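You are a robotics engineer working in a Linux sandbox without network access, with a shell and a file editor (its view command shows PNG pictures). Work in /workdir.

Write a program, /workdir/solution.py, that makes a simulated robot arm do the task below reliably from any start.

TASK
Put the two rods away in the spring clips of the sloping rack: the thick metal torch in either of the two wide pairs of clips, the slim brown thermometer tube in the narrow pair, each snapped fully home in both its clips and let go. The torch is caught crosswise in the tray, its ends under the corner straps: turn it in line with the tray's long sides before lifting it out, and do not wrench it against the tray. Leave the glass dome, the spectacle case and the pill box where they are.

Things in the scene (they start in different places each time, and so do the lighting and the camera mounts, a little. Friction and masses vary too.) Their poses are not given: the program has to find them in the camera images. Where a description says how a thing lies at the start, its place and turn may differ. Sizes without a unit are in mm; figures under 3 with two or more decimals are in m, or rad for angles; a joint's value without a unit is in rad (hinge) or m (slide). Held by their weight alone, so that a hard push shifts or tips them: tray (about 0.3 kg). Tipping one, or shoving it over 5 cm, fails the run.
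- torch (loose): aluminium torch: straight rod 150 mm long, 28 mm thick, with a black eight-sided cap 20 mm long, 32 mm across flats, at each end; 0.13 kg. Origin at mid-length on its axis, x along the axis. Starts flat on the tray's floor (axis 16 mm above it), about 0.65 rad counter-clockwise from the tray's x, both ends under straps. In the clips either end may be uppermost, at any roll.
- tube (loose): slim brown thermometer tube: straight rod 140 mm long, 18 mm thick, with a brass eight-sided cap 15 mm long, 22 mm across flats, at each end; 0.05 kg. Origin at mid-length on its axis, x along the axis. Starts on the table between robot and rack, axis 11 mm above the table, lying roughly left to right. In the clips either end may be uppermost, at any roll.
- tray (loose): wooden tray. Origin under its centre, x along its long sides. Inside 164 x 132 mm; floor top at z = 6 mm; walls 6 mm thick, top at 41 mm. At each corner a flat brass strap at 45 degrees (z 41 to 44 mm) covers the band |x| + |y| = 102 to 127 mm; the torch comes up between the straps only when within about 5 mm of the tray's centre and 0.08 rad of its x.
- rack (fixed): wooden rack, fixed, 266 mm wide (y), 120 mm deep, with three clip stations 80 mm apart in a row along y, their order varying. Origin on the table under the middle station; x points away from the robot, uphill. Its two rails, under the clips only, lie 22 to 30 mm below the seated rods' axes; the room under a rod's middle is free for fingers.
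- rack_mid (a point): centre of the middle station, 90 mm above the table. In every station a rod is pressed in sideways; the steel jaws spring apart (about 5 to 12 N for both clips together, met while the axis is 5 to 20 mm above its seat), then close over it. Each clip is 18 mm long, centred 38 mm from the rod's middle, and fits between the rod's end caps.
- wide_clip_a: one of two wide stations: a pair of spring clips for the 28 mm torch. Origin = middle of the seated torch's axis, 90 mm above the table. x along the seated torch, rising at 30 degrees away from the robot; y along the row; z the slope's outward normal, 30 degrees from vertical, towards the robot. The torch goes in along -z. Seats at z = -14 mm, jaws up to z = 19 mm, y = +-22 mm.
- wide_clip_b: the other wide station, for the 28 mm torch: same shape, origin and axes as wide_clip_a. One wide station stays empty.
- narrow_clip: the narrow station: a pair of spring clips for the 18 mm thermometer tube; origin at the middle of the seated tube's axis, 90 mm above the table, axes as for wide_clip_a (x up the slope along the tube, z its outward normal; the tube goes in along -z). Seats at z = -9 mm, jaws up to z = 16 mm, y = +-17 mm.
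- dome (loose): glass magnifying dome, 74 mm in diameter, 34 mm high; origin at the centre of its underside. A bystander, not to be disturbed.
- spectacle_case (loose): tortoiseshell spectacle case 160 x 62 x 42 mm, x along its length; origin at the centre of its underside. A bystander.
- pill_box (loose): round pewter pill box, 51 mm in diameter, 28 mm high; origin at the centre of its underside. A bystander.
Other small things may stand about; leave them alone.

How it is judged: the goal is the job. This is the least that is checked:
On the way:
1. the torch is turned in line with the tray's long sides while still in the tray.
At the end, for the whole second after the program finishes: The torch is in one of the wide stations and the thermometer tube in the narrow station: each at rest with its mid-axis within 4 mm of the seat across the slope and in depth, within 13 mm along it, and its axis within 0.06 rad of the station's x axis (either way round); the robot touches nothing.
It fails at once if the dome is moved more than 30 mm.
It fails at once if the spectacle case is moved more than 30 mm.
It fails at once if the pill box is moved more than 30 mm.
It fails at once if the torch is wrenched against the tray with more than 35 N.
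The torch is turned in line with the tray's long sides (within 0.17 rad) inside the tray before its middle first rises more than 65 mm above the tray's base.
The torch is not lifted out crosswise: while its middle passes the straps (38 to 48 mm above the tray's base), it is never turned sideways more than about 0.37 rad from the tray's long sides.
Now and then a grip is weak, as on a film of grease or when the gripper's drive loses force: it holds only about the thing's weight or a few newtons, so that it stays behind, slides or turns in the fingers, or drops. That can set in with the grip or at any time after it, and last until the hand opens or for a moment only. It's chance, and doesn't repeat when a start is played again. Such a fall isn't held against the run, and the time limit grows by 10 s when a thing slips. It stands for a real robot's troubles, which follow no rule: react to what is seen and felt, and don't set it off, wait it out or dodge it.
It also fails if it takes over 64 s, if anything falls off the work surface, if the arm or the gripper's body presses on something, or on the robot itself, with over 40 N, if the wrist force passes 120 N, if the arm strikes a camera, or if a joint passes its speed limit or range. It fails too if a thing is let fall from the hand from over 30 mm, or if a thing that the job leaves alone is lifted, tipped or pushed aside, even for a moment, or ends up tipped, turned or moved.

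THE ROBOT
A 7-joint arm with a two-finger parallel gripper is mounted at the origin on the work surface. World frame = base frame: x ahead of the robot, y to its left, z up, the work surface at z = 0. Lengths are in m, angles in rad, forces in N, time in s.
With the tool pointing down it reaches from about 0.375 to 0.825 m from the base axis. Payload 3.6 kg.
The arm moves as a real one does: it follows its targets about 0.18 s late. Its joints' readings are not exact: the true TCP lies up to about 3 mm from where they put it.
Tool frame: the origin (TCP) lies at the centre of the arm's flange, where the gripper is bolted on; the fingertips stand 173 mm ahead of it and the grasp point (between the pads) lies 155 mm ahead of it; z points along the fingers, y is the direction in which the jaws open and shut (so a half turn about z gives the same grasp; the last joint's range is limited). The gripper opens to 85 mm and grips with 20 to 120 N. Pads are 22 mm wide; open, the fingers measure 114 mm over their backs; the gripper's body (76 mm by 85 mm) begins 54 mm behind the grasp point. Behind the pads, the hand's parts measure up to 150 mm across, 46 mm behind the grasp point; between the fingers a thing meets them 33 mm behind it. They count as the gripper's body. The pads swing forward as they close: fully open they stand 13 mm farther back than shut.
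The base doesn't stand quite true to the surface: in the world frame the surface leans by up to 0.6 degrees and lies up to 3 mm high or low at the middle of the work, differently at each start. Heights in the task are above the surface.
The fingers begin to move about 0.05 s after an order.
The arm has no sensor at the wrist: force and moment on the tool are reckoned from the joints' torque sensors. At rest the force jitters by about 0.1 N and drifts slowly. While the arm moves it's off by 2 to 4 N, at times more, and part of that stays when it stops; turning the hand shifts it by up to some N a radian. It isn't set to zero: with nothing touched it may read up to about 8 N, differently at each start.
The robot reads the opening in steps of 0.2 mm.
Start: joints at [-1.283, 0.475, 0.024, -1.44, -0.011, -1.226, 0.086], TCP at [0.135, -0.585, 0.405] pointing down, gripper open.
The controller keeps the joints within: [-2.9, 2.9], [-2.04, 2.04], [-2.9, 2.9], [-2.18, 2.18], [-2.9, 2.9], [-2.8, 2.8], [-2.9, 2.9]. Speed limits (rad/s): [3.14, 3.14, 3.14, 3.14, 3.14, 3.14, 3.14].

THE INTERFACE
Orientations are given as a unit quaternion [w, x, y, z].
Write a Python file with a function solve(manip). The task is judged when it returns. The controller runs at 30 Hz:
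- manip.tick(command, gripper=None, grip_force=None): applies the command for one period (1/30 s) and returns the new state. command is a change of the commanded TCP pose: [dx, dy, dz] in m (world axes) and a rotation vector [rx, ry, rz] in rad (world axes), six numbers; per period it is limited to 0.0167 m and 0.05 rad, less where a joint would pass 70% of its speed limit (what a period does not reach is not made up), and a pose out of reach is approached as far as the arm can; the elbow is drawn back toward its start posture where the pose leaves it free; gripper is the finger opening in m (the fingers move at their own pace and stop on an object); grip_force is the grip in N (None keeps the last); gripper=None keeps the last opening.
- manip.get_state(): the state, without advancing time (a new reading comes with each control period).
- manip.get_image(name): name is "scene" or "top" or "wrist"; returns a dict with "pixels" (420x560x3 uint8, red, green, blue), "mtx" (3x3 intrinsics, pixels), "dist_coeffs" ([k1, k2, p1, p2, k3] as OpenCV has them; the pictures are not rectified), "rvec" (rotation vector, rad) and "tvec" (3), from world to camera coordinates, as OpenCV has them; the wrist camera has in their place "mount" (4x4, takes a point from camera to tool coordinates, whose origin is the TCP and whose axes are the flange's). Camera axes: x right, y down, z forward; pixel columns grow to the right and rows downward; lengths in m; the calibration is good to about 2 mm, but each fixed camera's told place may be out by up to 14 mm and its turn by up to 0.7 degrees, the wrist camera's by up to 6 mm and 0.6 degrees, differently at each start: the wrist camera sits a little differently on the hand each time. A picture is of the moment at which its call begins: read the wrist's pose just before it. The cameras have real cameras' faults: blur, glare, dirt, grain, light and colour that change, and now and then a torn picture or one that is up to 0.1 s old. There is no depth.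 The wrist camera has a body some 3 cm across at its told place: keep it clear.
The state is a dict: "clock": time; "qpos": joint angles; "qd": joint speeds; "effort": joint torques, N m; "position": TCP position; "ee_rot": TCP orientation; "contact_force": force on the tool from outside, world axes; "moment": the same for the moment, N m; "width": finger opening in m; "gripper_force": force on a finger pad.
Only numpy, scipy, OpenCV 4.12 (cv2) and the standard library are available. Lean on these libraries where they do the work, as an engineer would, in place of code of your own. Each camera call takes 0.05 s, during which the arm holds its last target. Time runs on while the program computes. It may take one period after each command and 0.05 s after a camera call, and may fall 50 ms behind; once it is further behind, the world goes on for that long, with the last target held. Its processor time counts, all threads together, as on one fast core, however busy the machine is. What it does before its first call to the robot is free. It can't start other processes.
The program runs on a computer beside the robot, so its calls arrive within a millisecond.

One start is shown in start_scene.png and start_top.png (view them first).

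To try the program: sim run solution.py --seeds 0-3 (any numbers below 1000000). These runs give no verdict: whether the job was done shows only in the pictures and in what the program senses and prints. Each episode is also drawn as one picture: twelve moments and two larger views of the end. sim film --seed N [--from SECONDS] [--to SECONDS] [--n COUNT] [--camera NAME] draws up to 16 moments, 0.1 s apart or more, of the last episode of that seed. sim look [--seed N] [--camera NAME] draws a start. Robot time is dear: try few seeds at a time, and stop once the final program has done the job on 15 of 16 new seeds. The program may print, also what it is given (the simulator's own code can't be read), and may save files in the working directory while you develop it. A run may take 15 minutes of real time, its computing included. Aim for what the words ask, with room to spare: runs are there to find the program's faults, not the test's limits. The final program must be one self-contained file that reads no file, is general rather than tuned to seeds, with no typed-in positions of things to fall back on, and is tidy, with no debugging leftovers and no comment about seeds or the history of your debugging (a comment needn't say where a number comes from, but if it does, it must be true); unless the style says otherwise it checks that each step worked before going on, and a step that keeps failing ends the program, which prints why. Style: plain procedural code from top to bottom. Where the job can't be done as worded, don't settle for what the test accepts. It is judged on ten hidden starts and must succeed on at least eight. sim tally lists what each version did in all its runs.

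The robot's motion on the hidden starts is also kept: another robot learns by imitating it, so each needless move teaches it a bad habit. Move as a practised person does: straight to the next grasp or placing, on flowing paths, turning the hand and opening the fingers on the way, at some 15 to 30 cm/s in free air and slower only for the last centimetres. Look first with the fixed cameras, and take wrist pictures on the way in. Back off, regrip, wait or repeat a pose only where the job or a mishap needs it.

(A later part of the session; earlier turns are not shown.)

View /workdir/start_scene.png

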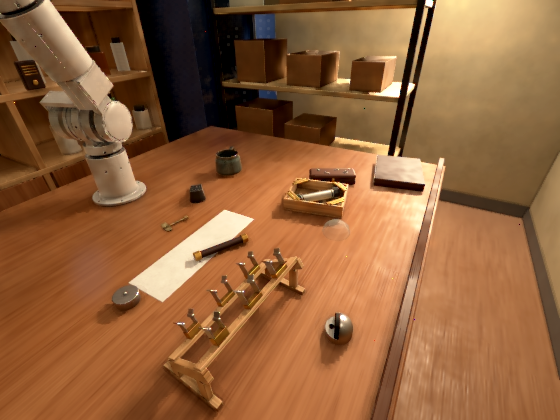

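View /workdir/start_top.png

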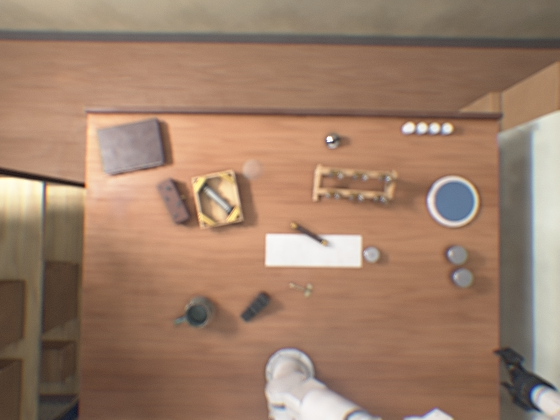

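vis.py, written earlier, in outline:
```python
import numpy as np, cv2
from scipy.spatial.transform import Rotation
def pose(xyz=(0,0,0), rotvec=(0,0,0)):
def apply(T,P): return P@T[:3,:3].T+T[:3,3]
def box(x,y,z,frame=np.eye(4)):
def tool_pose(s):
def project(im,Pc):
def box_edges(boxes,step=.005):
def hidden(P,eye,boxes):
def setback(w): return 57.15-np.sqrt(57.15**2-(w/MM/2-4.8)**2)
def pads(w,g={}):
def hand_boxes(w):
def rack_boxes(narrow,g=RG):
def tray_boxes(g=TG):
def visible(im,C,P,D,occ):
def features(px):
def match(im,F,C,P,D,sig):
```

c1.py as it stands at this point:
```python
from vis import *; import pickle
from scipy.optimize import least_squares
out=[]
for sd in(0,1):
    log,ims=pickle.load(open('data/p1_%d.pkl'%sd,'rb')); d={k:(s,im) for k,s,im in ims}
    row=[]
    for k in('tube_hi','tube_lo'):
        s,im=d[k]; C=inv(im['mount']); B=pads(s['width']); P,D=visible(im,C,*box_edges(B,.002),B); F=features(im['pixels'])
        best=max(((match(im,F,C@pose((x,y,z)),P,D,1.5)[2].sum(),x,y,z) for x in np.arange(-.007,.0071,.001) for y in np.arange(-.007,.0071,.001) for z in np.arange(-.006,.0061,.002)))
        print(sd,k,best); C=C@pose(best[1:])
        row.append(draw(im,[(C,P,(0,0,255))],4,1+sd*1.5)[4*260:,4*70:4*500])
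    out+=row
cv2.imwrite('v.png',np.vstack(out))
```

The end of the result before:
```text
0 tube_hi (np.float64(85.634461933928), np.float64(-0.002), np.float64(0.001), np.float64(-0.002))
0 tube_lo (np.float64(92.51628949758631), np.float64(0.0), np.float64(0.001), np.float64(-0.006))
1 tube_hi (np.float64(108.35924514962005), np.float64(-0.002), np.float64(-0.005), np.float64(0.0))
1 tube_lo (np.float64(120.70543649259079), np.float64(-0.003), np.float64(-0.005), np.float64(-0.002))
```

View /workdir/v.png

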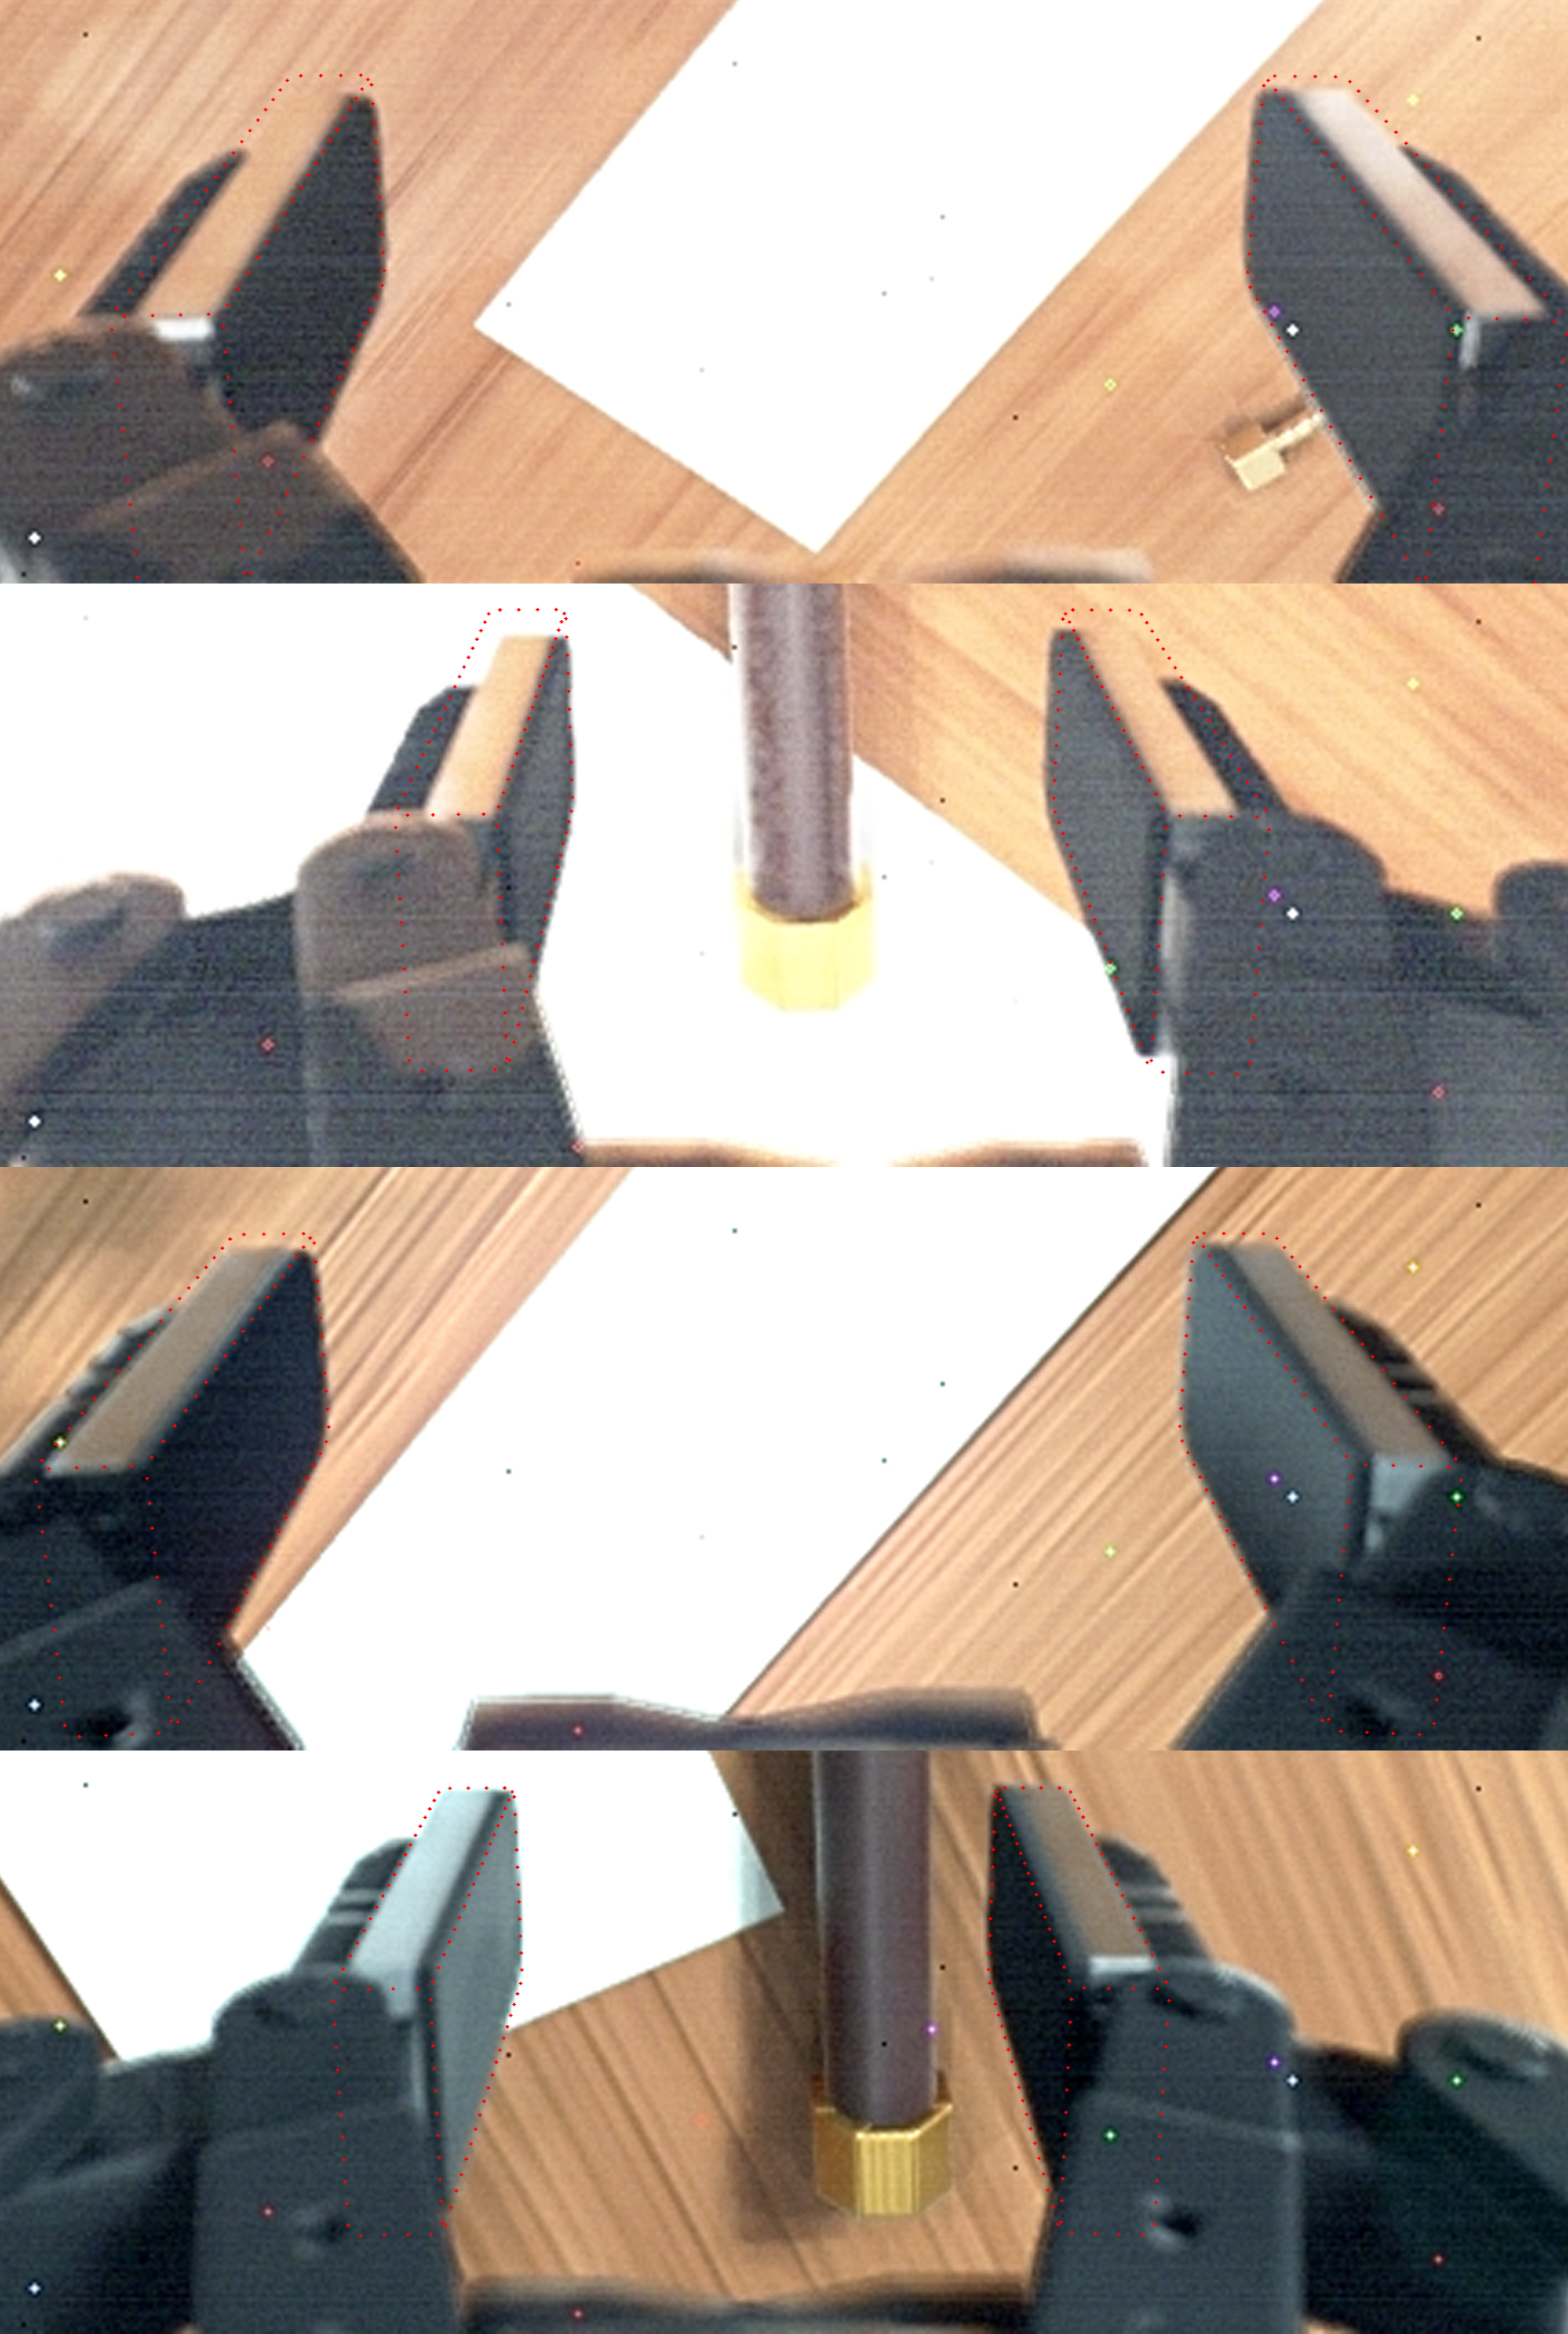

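```bash
cd /workdir; cat >> vis.py <<'E'
def prism_edges(x0,x1,r,sides,eye,rings):
    a=np.arange(sides+1)*2*np.pi/sides; h=np.pi/sides
    facing=np.sin(a)*eye[1]+np.cos(a)*eye[2]>r
    V=np.c_[np.zeros(sides+1),np.sin(a-h),np.cos(a-h)]*r/np.cos(h)
    P,D=[],[]
    n=round(abs(x1-x0)/.003); xs=x0+(x1-x0)*(np.arange(n)+.5)/n
    for k in np.flatnonzero(facing[1:]!=facing[:-1])+1:
        P.append(V[k]+np.outer(xs,(1,0,0))); D.append(np.tile((1.,0,0),(n,1)))
    k=np.flatnonzero(facing[:-1]); d=V[k+1]-V[k]; m=32//sides
    for x in rings:
        for u in (np.arange(m)+.5)/m: P.append(V[k]+u*d+(x,0,0)); D.append(d/np.linalg.norm(d,axis=1,keepdims=True))
    return np.vstack(P),np.vstack(D)
TUBE=dict(half=.07,r=.009,cr=.011); TORCH=dict(half=.075,r=.014,cr=.016)
def rod_edges(rod,eye):
    parts=[prism_edges(-.055,.055,rod['r'],32,eye,[s*.055 for s in(-1,1) if s*eye[0]<.055])]
    for s in(-1,1): parts.append(prism_edges(s*.055,s*rod['half'],rod['cr'],8,eye,[s*rod['half']]+[s*.055]*int(s*eye[0]>=.055)))
    return np.vstack([p for p,_ in parts]),np.vstack([d for _,d in parts])
def jac(im,C,P):
    uv=project(im,apply(C,P))
    return uv,np.stack([(project(im,apply(C@pose(e[:3],e[3:]),P))-uv)*1e5 for e in np.eye(6)*1e-5],-1)
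def field(F):
    f=cv2.pyrDown(F); g=cv2.Sobel(f,-1,1,0)/8+1j*cv2.Sobel(f,-1,0,1)/8; z=(g*g).sum(2); z=z/(np.abs(z)+.04**2)
    return np.dstack([z.real,z.imag]).astype(np.float32)
def search(im,Z,C,P,D,axes):
    k=slice(None,None,max(1,len(P)//250)); P,D=P[k],D[k]
    uv,J=jac(im,C,P); t=np.einsum('nij,nj->ni',J[:,:,:3],D); phi=2*np.arctan2(t[:,1],t[:,0])
    G=np.stack(np.meshgrid(*axes),-1).reshape(-1,6)
    M=((G.astype(np.float32)@J.reshape(-1,6).T.astype(np.float32)).reshape(len(G),-1,2)+uv.astype(np.float32))/2
    v=cv2.remap(Z,M,None,cv2.INTER_LINEAR); sc=np.maximum(-v[...,0]*np.cos(phi)-v[...,1]*np.sin(phi),0).mean(1)
    g=G[sc.argmax()]; return pose(g[:3],g[3:]),sc.max()
def refine(im,F,C,edges,occ,sd,sigs=(4,3,2,1.5,1.2,1.2)):
    x=np.zeros(6); 
    for sig in sigs:
        Ci=C@pose(x[:3],x[3:]); P,D=visible(im,Ci,*edges(inv(Ci)[:3,3]),occ)
        q,n,w=match(im,F,Ci,P,D,sig); uv,J=jac(im,Ci,P); A=np.einsum('ni,nij->nj',n,J); r=((q-uv)*n).sum(1); dx=np.zeros(6)
        for _ in range(3):
            W=w/(1+((r-A@dx)/(.6*sig))**2)*.2
            dx=np.linalg.solve((A.T*W)@A+np.diag(1/np.square(sd)),(A.T*W)@r-x/np.square(sd))
        x=x+dx
    return pose(x[:3],x[3:]),w.mean()
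E
cat > c2.py <<'E'
from vis import *; import pickle
init={0:dict(tray=(.405,.305,-.3),tube=(.52,-.07,.7),rack=(.65,-.25,-.15)),1:dict(tray=(.54,.2,.22),tube=(.505,-.205,1.15),rack=(.68,-.02,0))}
res={}
for sd in(0,1):
    log,ims=pickle.load(open('data/p1_%d.pkl'%sd,'rb')); d={k:(s,im) for k,s,im in ims}; out=[]
    off=[(-.002,.001,-.002),(-.002,-.005,0)][sd]
    for name,views in dict(tray=['tray_hi','tray_lo','tray_lo2'],tube=['tube_hi','tube_lo','tube_hi2'],rack=['rack_top','rack_hi','rack_lo','rack_lo2','rack_side']).items():
        x,y,a=init[sd][name]; T=pose((x,y,.011*(name=='tube')),(0,0,a))
        B={'tray':tray_boxes(),'tube':[],'rack':rack_boxes(-1)}[name]
        E=(lambda eye:rod_edges(TUBE,eye)) if name=='tube' else (lambda eye,e=box_edges(B):e)
        for i,k in enumerate(views):
            s,im=d[k]; H=tool_pose(s); W=inv(im['mount'])@pose(off)@inv(H); F=features(im['pixels']); Z=field(F)
            for rng in (.04,.01):
                occ=B+[inv(T)@H@b for b in hand_boxes(s['width'])]; C=W@T
                P,D=visible(im,C,*E(inv(C)[:3,3]),occ); g=np.linspace(-rng,rng,31 if rng>.02 else 11)
                dT,sc=search(im,Z,C,P,D,[g,g,[0],[0],[0],np.linspace(-.12,.12,9)]); T=T@dT
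            occ=B+[inv(T)@H@b for b in hand_boxes(s['width'])]
            dT,q=refine(im,F,W@T,E,occ,[.01,.01,.01,.005,.005,.1]); T=T@dT
            print(sd,k,np.round(T[:3,3]*1e3,1),np.round(cv2.Rodrigues(T[:3,:3])[0].ravel(),3),round(sc,2),round(q,2))
            res[sd,k]=T; C=W@T
            if k in('tray_lo2','rack_top','rack_lo','rack_side'): out.append(draw(im,[(C,visible(im,C,*E(inv(C)[:3,3]),occ)[0],(0,0,255))],2,1+sd*.6))
    cv2.imwrite('ab'[sd]+'.png',np.vstack([np.hstack(out[:2]),np.hstack(out[2:])]))
pickle.dump(res,open('data/c2.pkl','wb'))
E
python3 c2.py
```

View /workdir/b.png

```text
0 tray_hi [394.1 301.1   4.2] [ 0.001  0.001 -0.282] 0.47 0.49
0 tray_lo [395.6 299.6   3.7] [ 0.002  0.001 -0.286] 0.55 0.48
0 tray_lo2 [396.5 301.2   5.1] [ 0.003  0.001 -0.285] 0.52 0.51
0 tube_hi [511.2 -69.   11.8] [0.   0.   0.75] 0.67 0.61
0 tube_lo [510.5 -73.2  19.3] [ 0.    -0.     0.748] 0.7 0.58
0 tube_hi2 [509.7 -70.1  12.9] [ 0.    -0.     0.747] 0.66 0.64
0 rack_top [ 6.273e+02 -2.351e+02  2.000e-01] [-0.001  0.002 -0.119] 0.42 0.36
0 rack_hi [ 626.3 -237.6    1.5] [-0.004  0.003 -0.121] 0.44 0.32
0 rack_lo [ 628.  -238.2    1.6] [-0.005  0.003 -0.151] 0.26 0.17
0 rack_lo2 [ 625.8 -238.3    1.7] [-0.005  0.003 -0.124] 0.44 0.29
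0 rack_side [ 627.3 -238.    -1. ] [-0.007  0.004 -0.138] 0.47 0.31
1 tray_hi [549.1 184.5   2. ] [0.001 0.001 0.276] 0.6 0.62
1 tray_lo [550.  183.5   1.3] [0.002 0.002 0.275] 0.57 0.61
1 tray_lo2 [550.4 184.3   2. ] [0.002 0.002 0.276] 0.6 0.62
1 tube_hi [ 513.6 -225.2   12.8] [0.    0.    1.188] 0.73 0.72
1 tube_lo [ 512.9 -227.5   12.7] [0.    0.    1.187] 0.73 0.74
1 tube_hi2 [ 513.3 -225.9   12.6] [0.    0.    1.191] 0.73 0.73
1 rack_top [ 6.684e+02 -3.360e+01  3.000e-01] [-0.     0.001 -0.022] 0.5 0.42
1 rack_hi [ 6.66e+02 -3.63e+01  3.00e-01] [-0.002  0.002 -0.009] 0.49 0.5
1 rack_lo [669.3 -36.7  -0.8] [-0.003  0.002 -0.039] 0.51 0.41
1 rack_lo2 [666.1 -36.6   1.1] [-0.002  0.002 -0.014] 0.51 0.46
1 rack_side [666.9 -34.1   1.9] [-0.001  0.001 -0.01 ] 0.53 0.47
```

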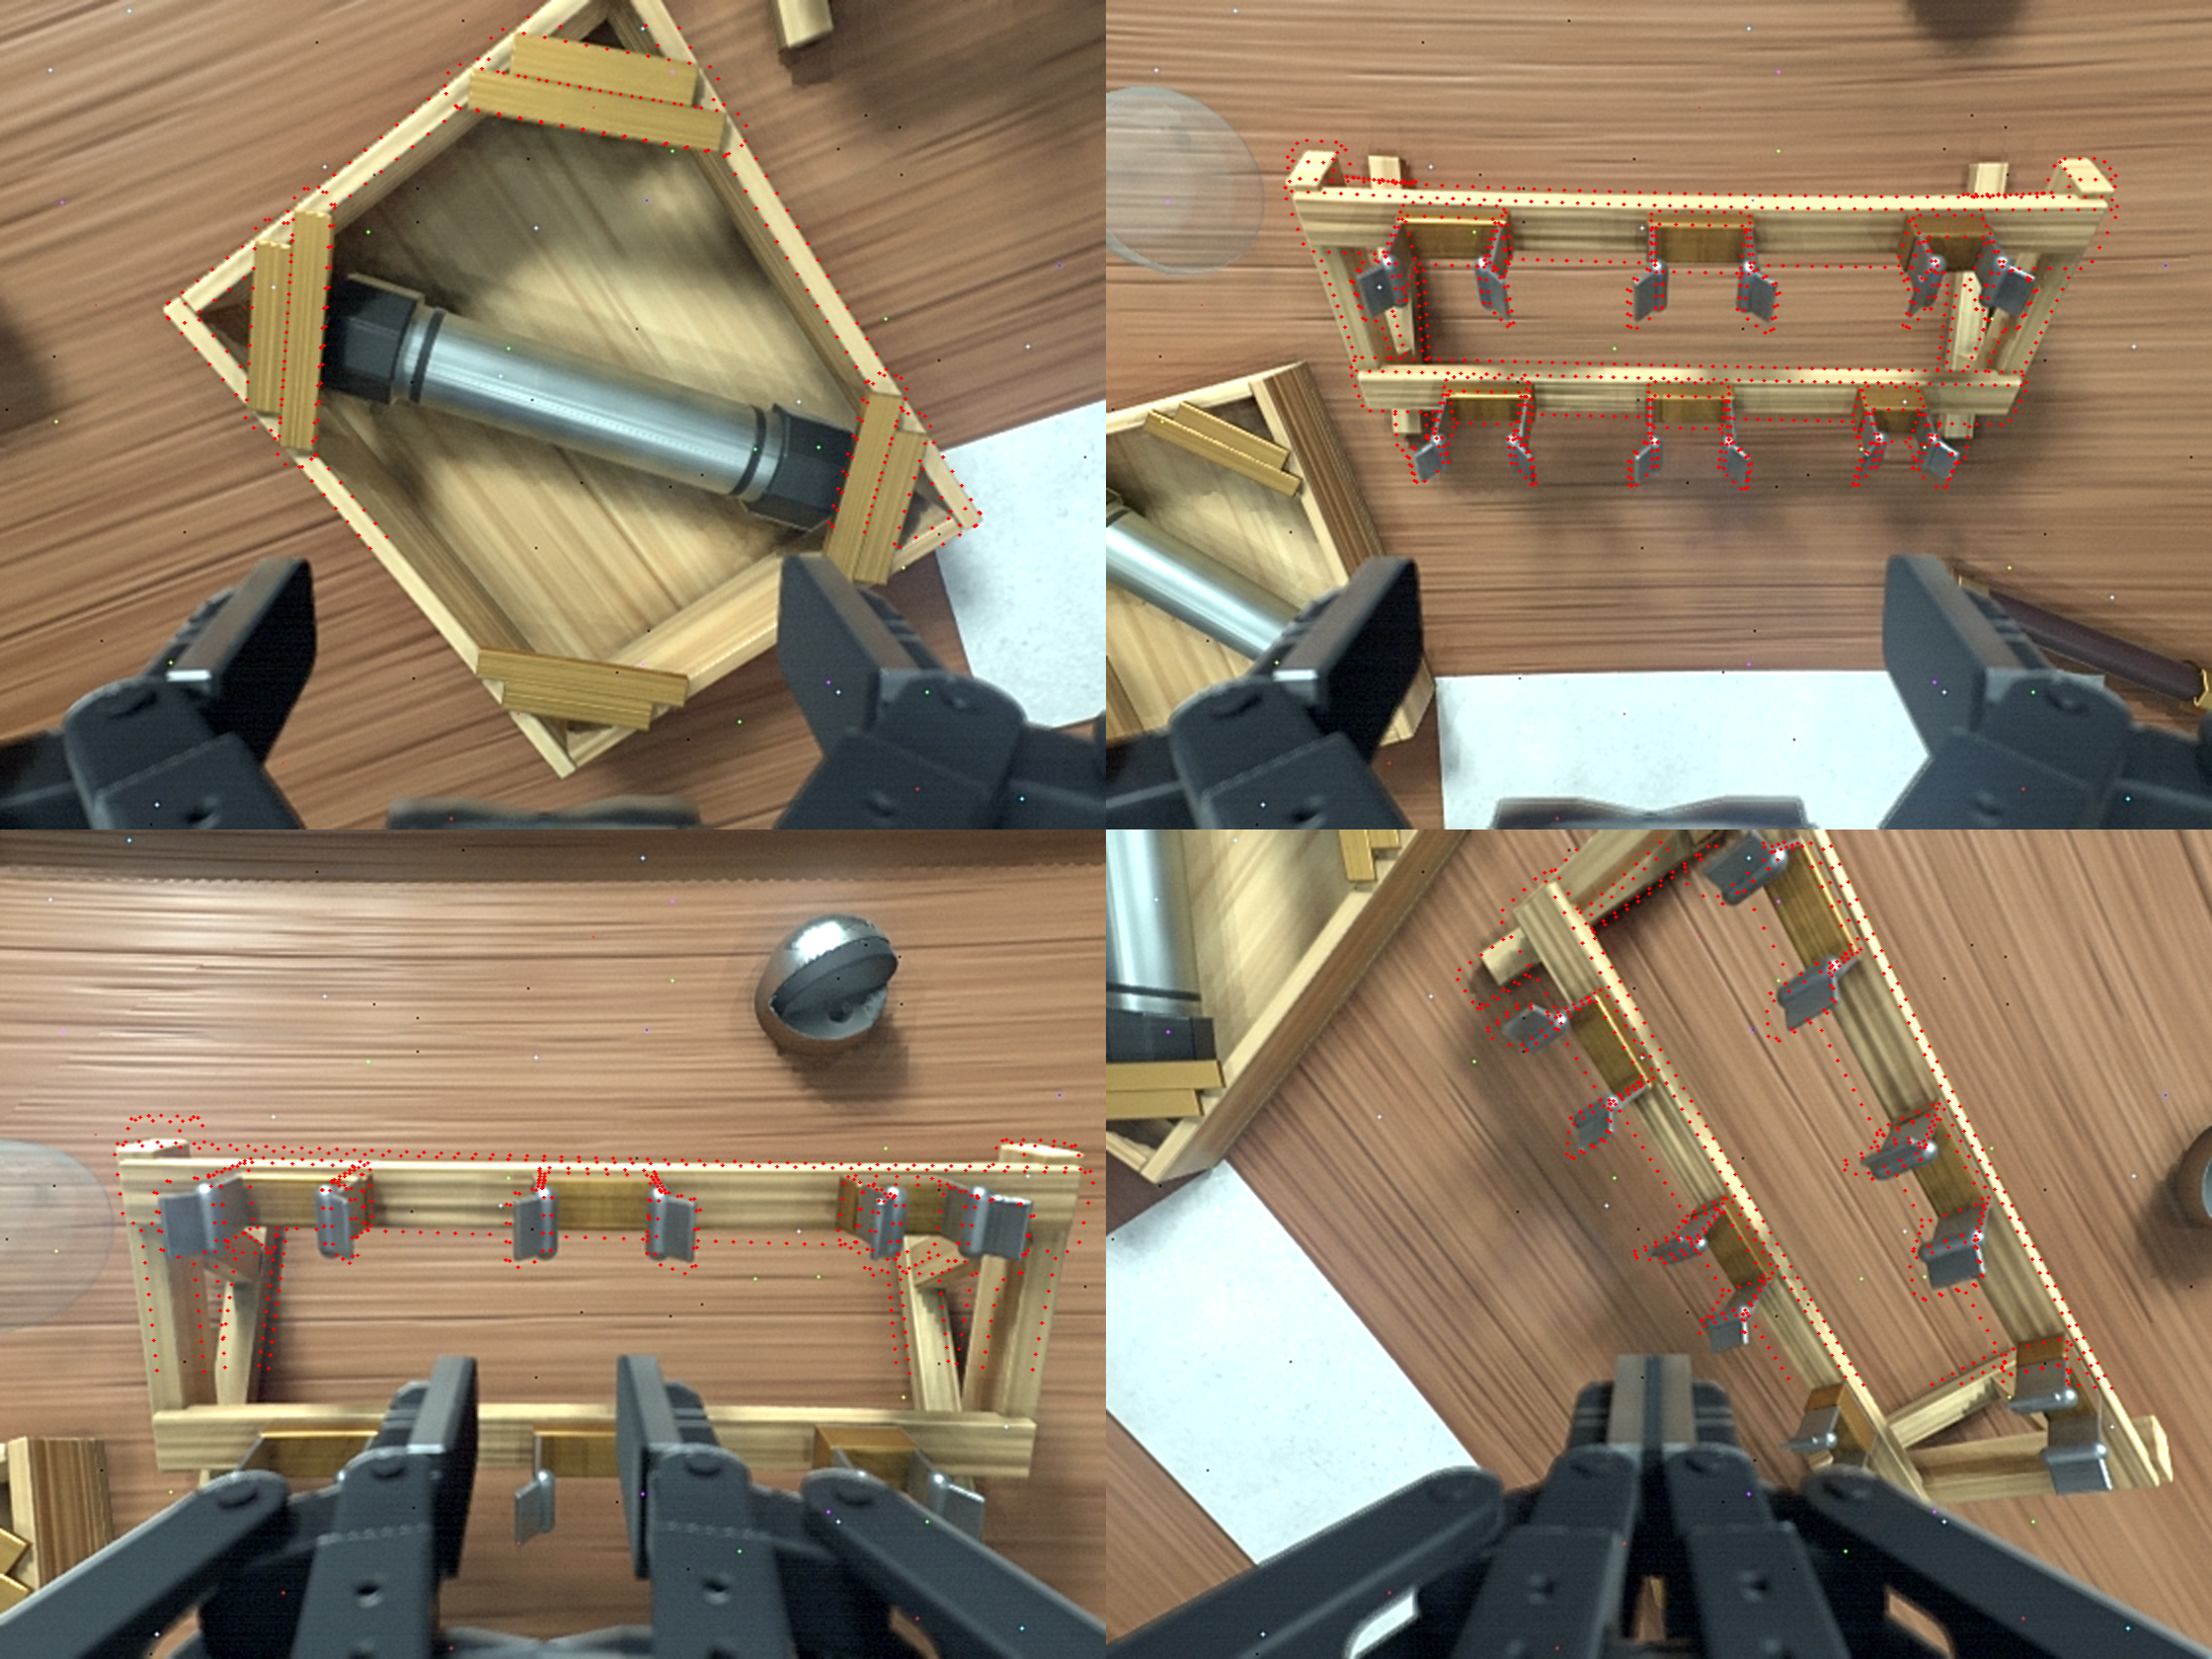

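```bash
cd /workdir; cat > c3.py <<'E'
from vis import *; import pickle
from scipy.optimize import least_squares
log,ims=pickle.load(open('data/p1_1.pkl','rb')); d={k:(s,im) for k,s,im in ims}; res=pickle.load(open('data/c2.pkl','rb'))
g0=dict(rw=10,ry=133,sx1=55,sy=120,sz=-44,fx0=-60,fx1=70,fy0=120,fy1=133,fz=10,jl=8,ly=22,tw=19,bx=9,bw=16,by=14,bz=10,bl=6,ny=17,nz=16)
def pts(g):
    G=type('g',(),g); S=lambda *p:apply(SLOPE,np.array(p)*MM); O=lambda *p:np.array(p)*MM; r=G.rw;y=G.ry
    return {'rack_top':(60,0,[(S(38+r,y,-22),287,122),(S(38+r,-y,-22),1522,133),(S(38-r,y,-22),310,192),(S(38-r,-y,-22),1492,203),
    (S(-38+r,y,-22),385,397),(S(-38-r,y,-22),398,441),(S(-38+r,-y,-22),1388,410),(S(-38-r,-y,-22),1370,449),
    (O(G.fx1,G.fy1,G.fz),399,57),(O(G.fx1,G.fy0,G.fz),446,59),(O(G.fx1,-G.fy0,G.fz),1313,68),(O(G.fx1,-G.fy1,G.fz),1369,68),
    (O(G.fx0,G.fy1,G.fz),438,478),(O(G.fx0,G.fy0,G.fz),478,478),(O(G.fx0,-G.fy1,G.fz),1316,485),
    (S(G.sx1,y,G.sz),305,49),(S(G.sx1,G.sy,G.sz),349,51),(S(G.sx1,y,-30),275,96),(S(G.sx1,G.sy,-30),324,99),(S(G.sx1,-G.sy,G.sz),1447,61),(S(G.sx1,-y,G.sz),1492,61),(S(G.sx1,-y,-30),1531,108),(S(G.sx1,-G.sy,-30),1481,108),
    (S(38+G.jl,G.ly,G.tw),803,258),(S(38-G.jl,G.ly,G.tw),803,307),(S(38+G.jl,-G.ly,G.tw),1019,258),(S(38-G.jl,-G.ly,G.tw),1013,308),
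    (S(38+G.jl,80+G.ly,G.tw),381,246),(S(38-G.jl,80+G.ly,G.tw),403,299),(S(-38-G.jl,G.ly,G.tw),806,552),(S(-38-G.jl,-G.ly,G.tw),974,552),
    (S(38+G.jl,-80-G.ny,G.nz),1411,246),(S(38-G.jl,-80-G.ny,G.nz),1387,298),(S(38-G.jl,-80+G.ny,G.nz),1221,298),
    (S(38+G.bl,G.by,G.bz),836,224),(S(38+G.bl,-G.by,G.bz),976,225),(S(-38+G.bl,G.by,G.bz),833,490),(S(-38+G.bl,-G.by,G.bz),945,490),
    (S(38+G.bx,G.bw,-14),824,160),(S(38+G.bx,-G.bw,-14),985,161),(S(-38+G.bx,80+G.bw,-14),514,420),(S(-38+G.bx,80-G.bw,-14),651,420)]),
    'rack_lo':(140,600,[(S(38+r,y,-22),183,692),(S(38+r,-y,-22),1643,700),(S(38-r,y,-22),192,780),(S(38-r,-y,-22),1628,788),
    (S(-38+r,y,-22),233,1078),(S(-38-r,y,-22),240,1152),(S(-38+r,-y,-22),1573,1088),(S(-38-r,-y,-22),1563,1162),(S(G.sx1,y,-30),178,662),(S(G.sx1,-y,-30),1645,673),
    (S(38+G.jl,G.ly,G.tw),781,745),(S(38-G.jl,G.ly,G.tw),783,834),(S(38+G.jl,-G.ly,G.tw),1057,746),(S(38-G.jl,-G.ly,G.tw),1053,836),(S(38+G.jl,80+G.ly,G.tw),243,740),(S(38-G.jl,80+G.ly,G.tw),256,830),
    (S(38+G.jl,-80-G.ny,G.nz),1567,745),(S(38-G.jl,-80-G.ny,G.nz),1552,833),(S(-38-G.jl,G.ly,G.tw),785,1262),
    (S(38+G.bl,G.by,G.bz),825,732),(S(38+G.bl,-G.by,G.bz),1000,733),(S(38+G.bl,80+G.by,G.bz),310,725),(S(38+G.bl,80-G.by,G.bz),494,728),(S(-38+G.bl,G.by,G.bz),824,1163),(S(-38+G.bx,G.bw,-14),812,1097)]),
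    'rack_side':(0,1320,[(O(G.fx0,G.fy1,G.fz),569,1512),(O(G.fx0,G.fy0,G.fz),602,1556),(S(-38-r,y,-22),620,1447),(S(-38+r,y,-22),672,1410),(S(-38+G.bl,80+G.by,G.bz),692,1609),(S(-38+G.bl,80-G.by,G.bz),770,1733),(S(38+G.bl,80-G.by,G.bz),1107,1527),(S(38+G.bl,G.by,G.bz),1251,1803),(S(38-G.jl,80-G.ly,G.tw),1038,1623),(S(38+G.jl,80-G.ly,G.tw),1112,1585),(S(38-G.jl,80+G.ly,G.tw),910,1380)])}
def f(x):
    g=dict(zip(g0,x)); R=[]
    for i,(k,(r0,y0,L)) in enumerate(pts(g).items()):
        s,im=d[k]; e=x[len(g0)+6*i:][:6]*1e-3; C=inv(im['mount'])@inv(tool_pose(s))@res[1,k]@pose(e[:3],e[3:])
        for p,u,v in L: R+=list(project(im,apply(C,p))-[(u+.5)/3-.5,(v-y0+.5)/3-.5+r0])
    return np.r_[R,(x[:len(g0)]-list(g0.values()))*.03]
r=least_squares(f,np.r_[list(g0.values()),np.zeros(18)],loss='soft_l1'); print(dict(zip(g0,r.x.round(1).tolist()))); print(r.x[len(g0):].round(1), r.fun.std(),np.abs(r.fun).max())
E
python3 c3.py
```

```text
{'rw': 7.9, 'ry': 130.4, 'sx1': 49.6, 'sy': 123.1, 'sz': -48.5, 'fx0': -49.5, 'fx1': 69.8, 'fy0': 120.6, 'fy1': 133.1, 'fz': 10.9, 'jl': 6.7, 'ly': 20.9, 'tw': 17.1, 'bx': 7.8, 'bw': 17.0, 'by': 13.9, 'bz': 10.0, 'bl': 7.9, 'ny': 16.5, 'nz': 14.3}
[-1.5  4.9  1.5  8.   4.  12.8 -3.   4.   1.3  1.8  7.1 25.6 -4.1  0.5
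 -2.2  4.3 14.5 -3.1] 1.2572513460279957 8.17627821550218
```

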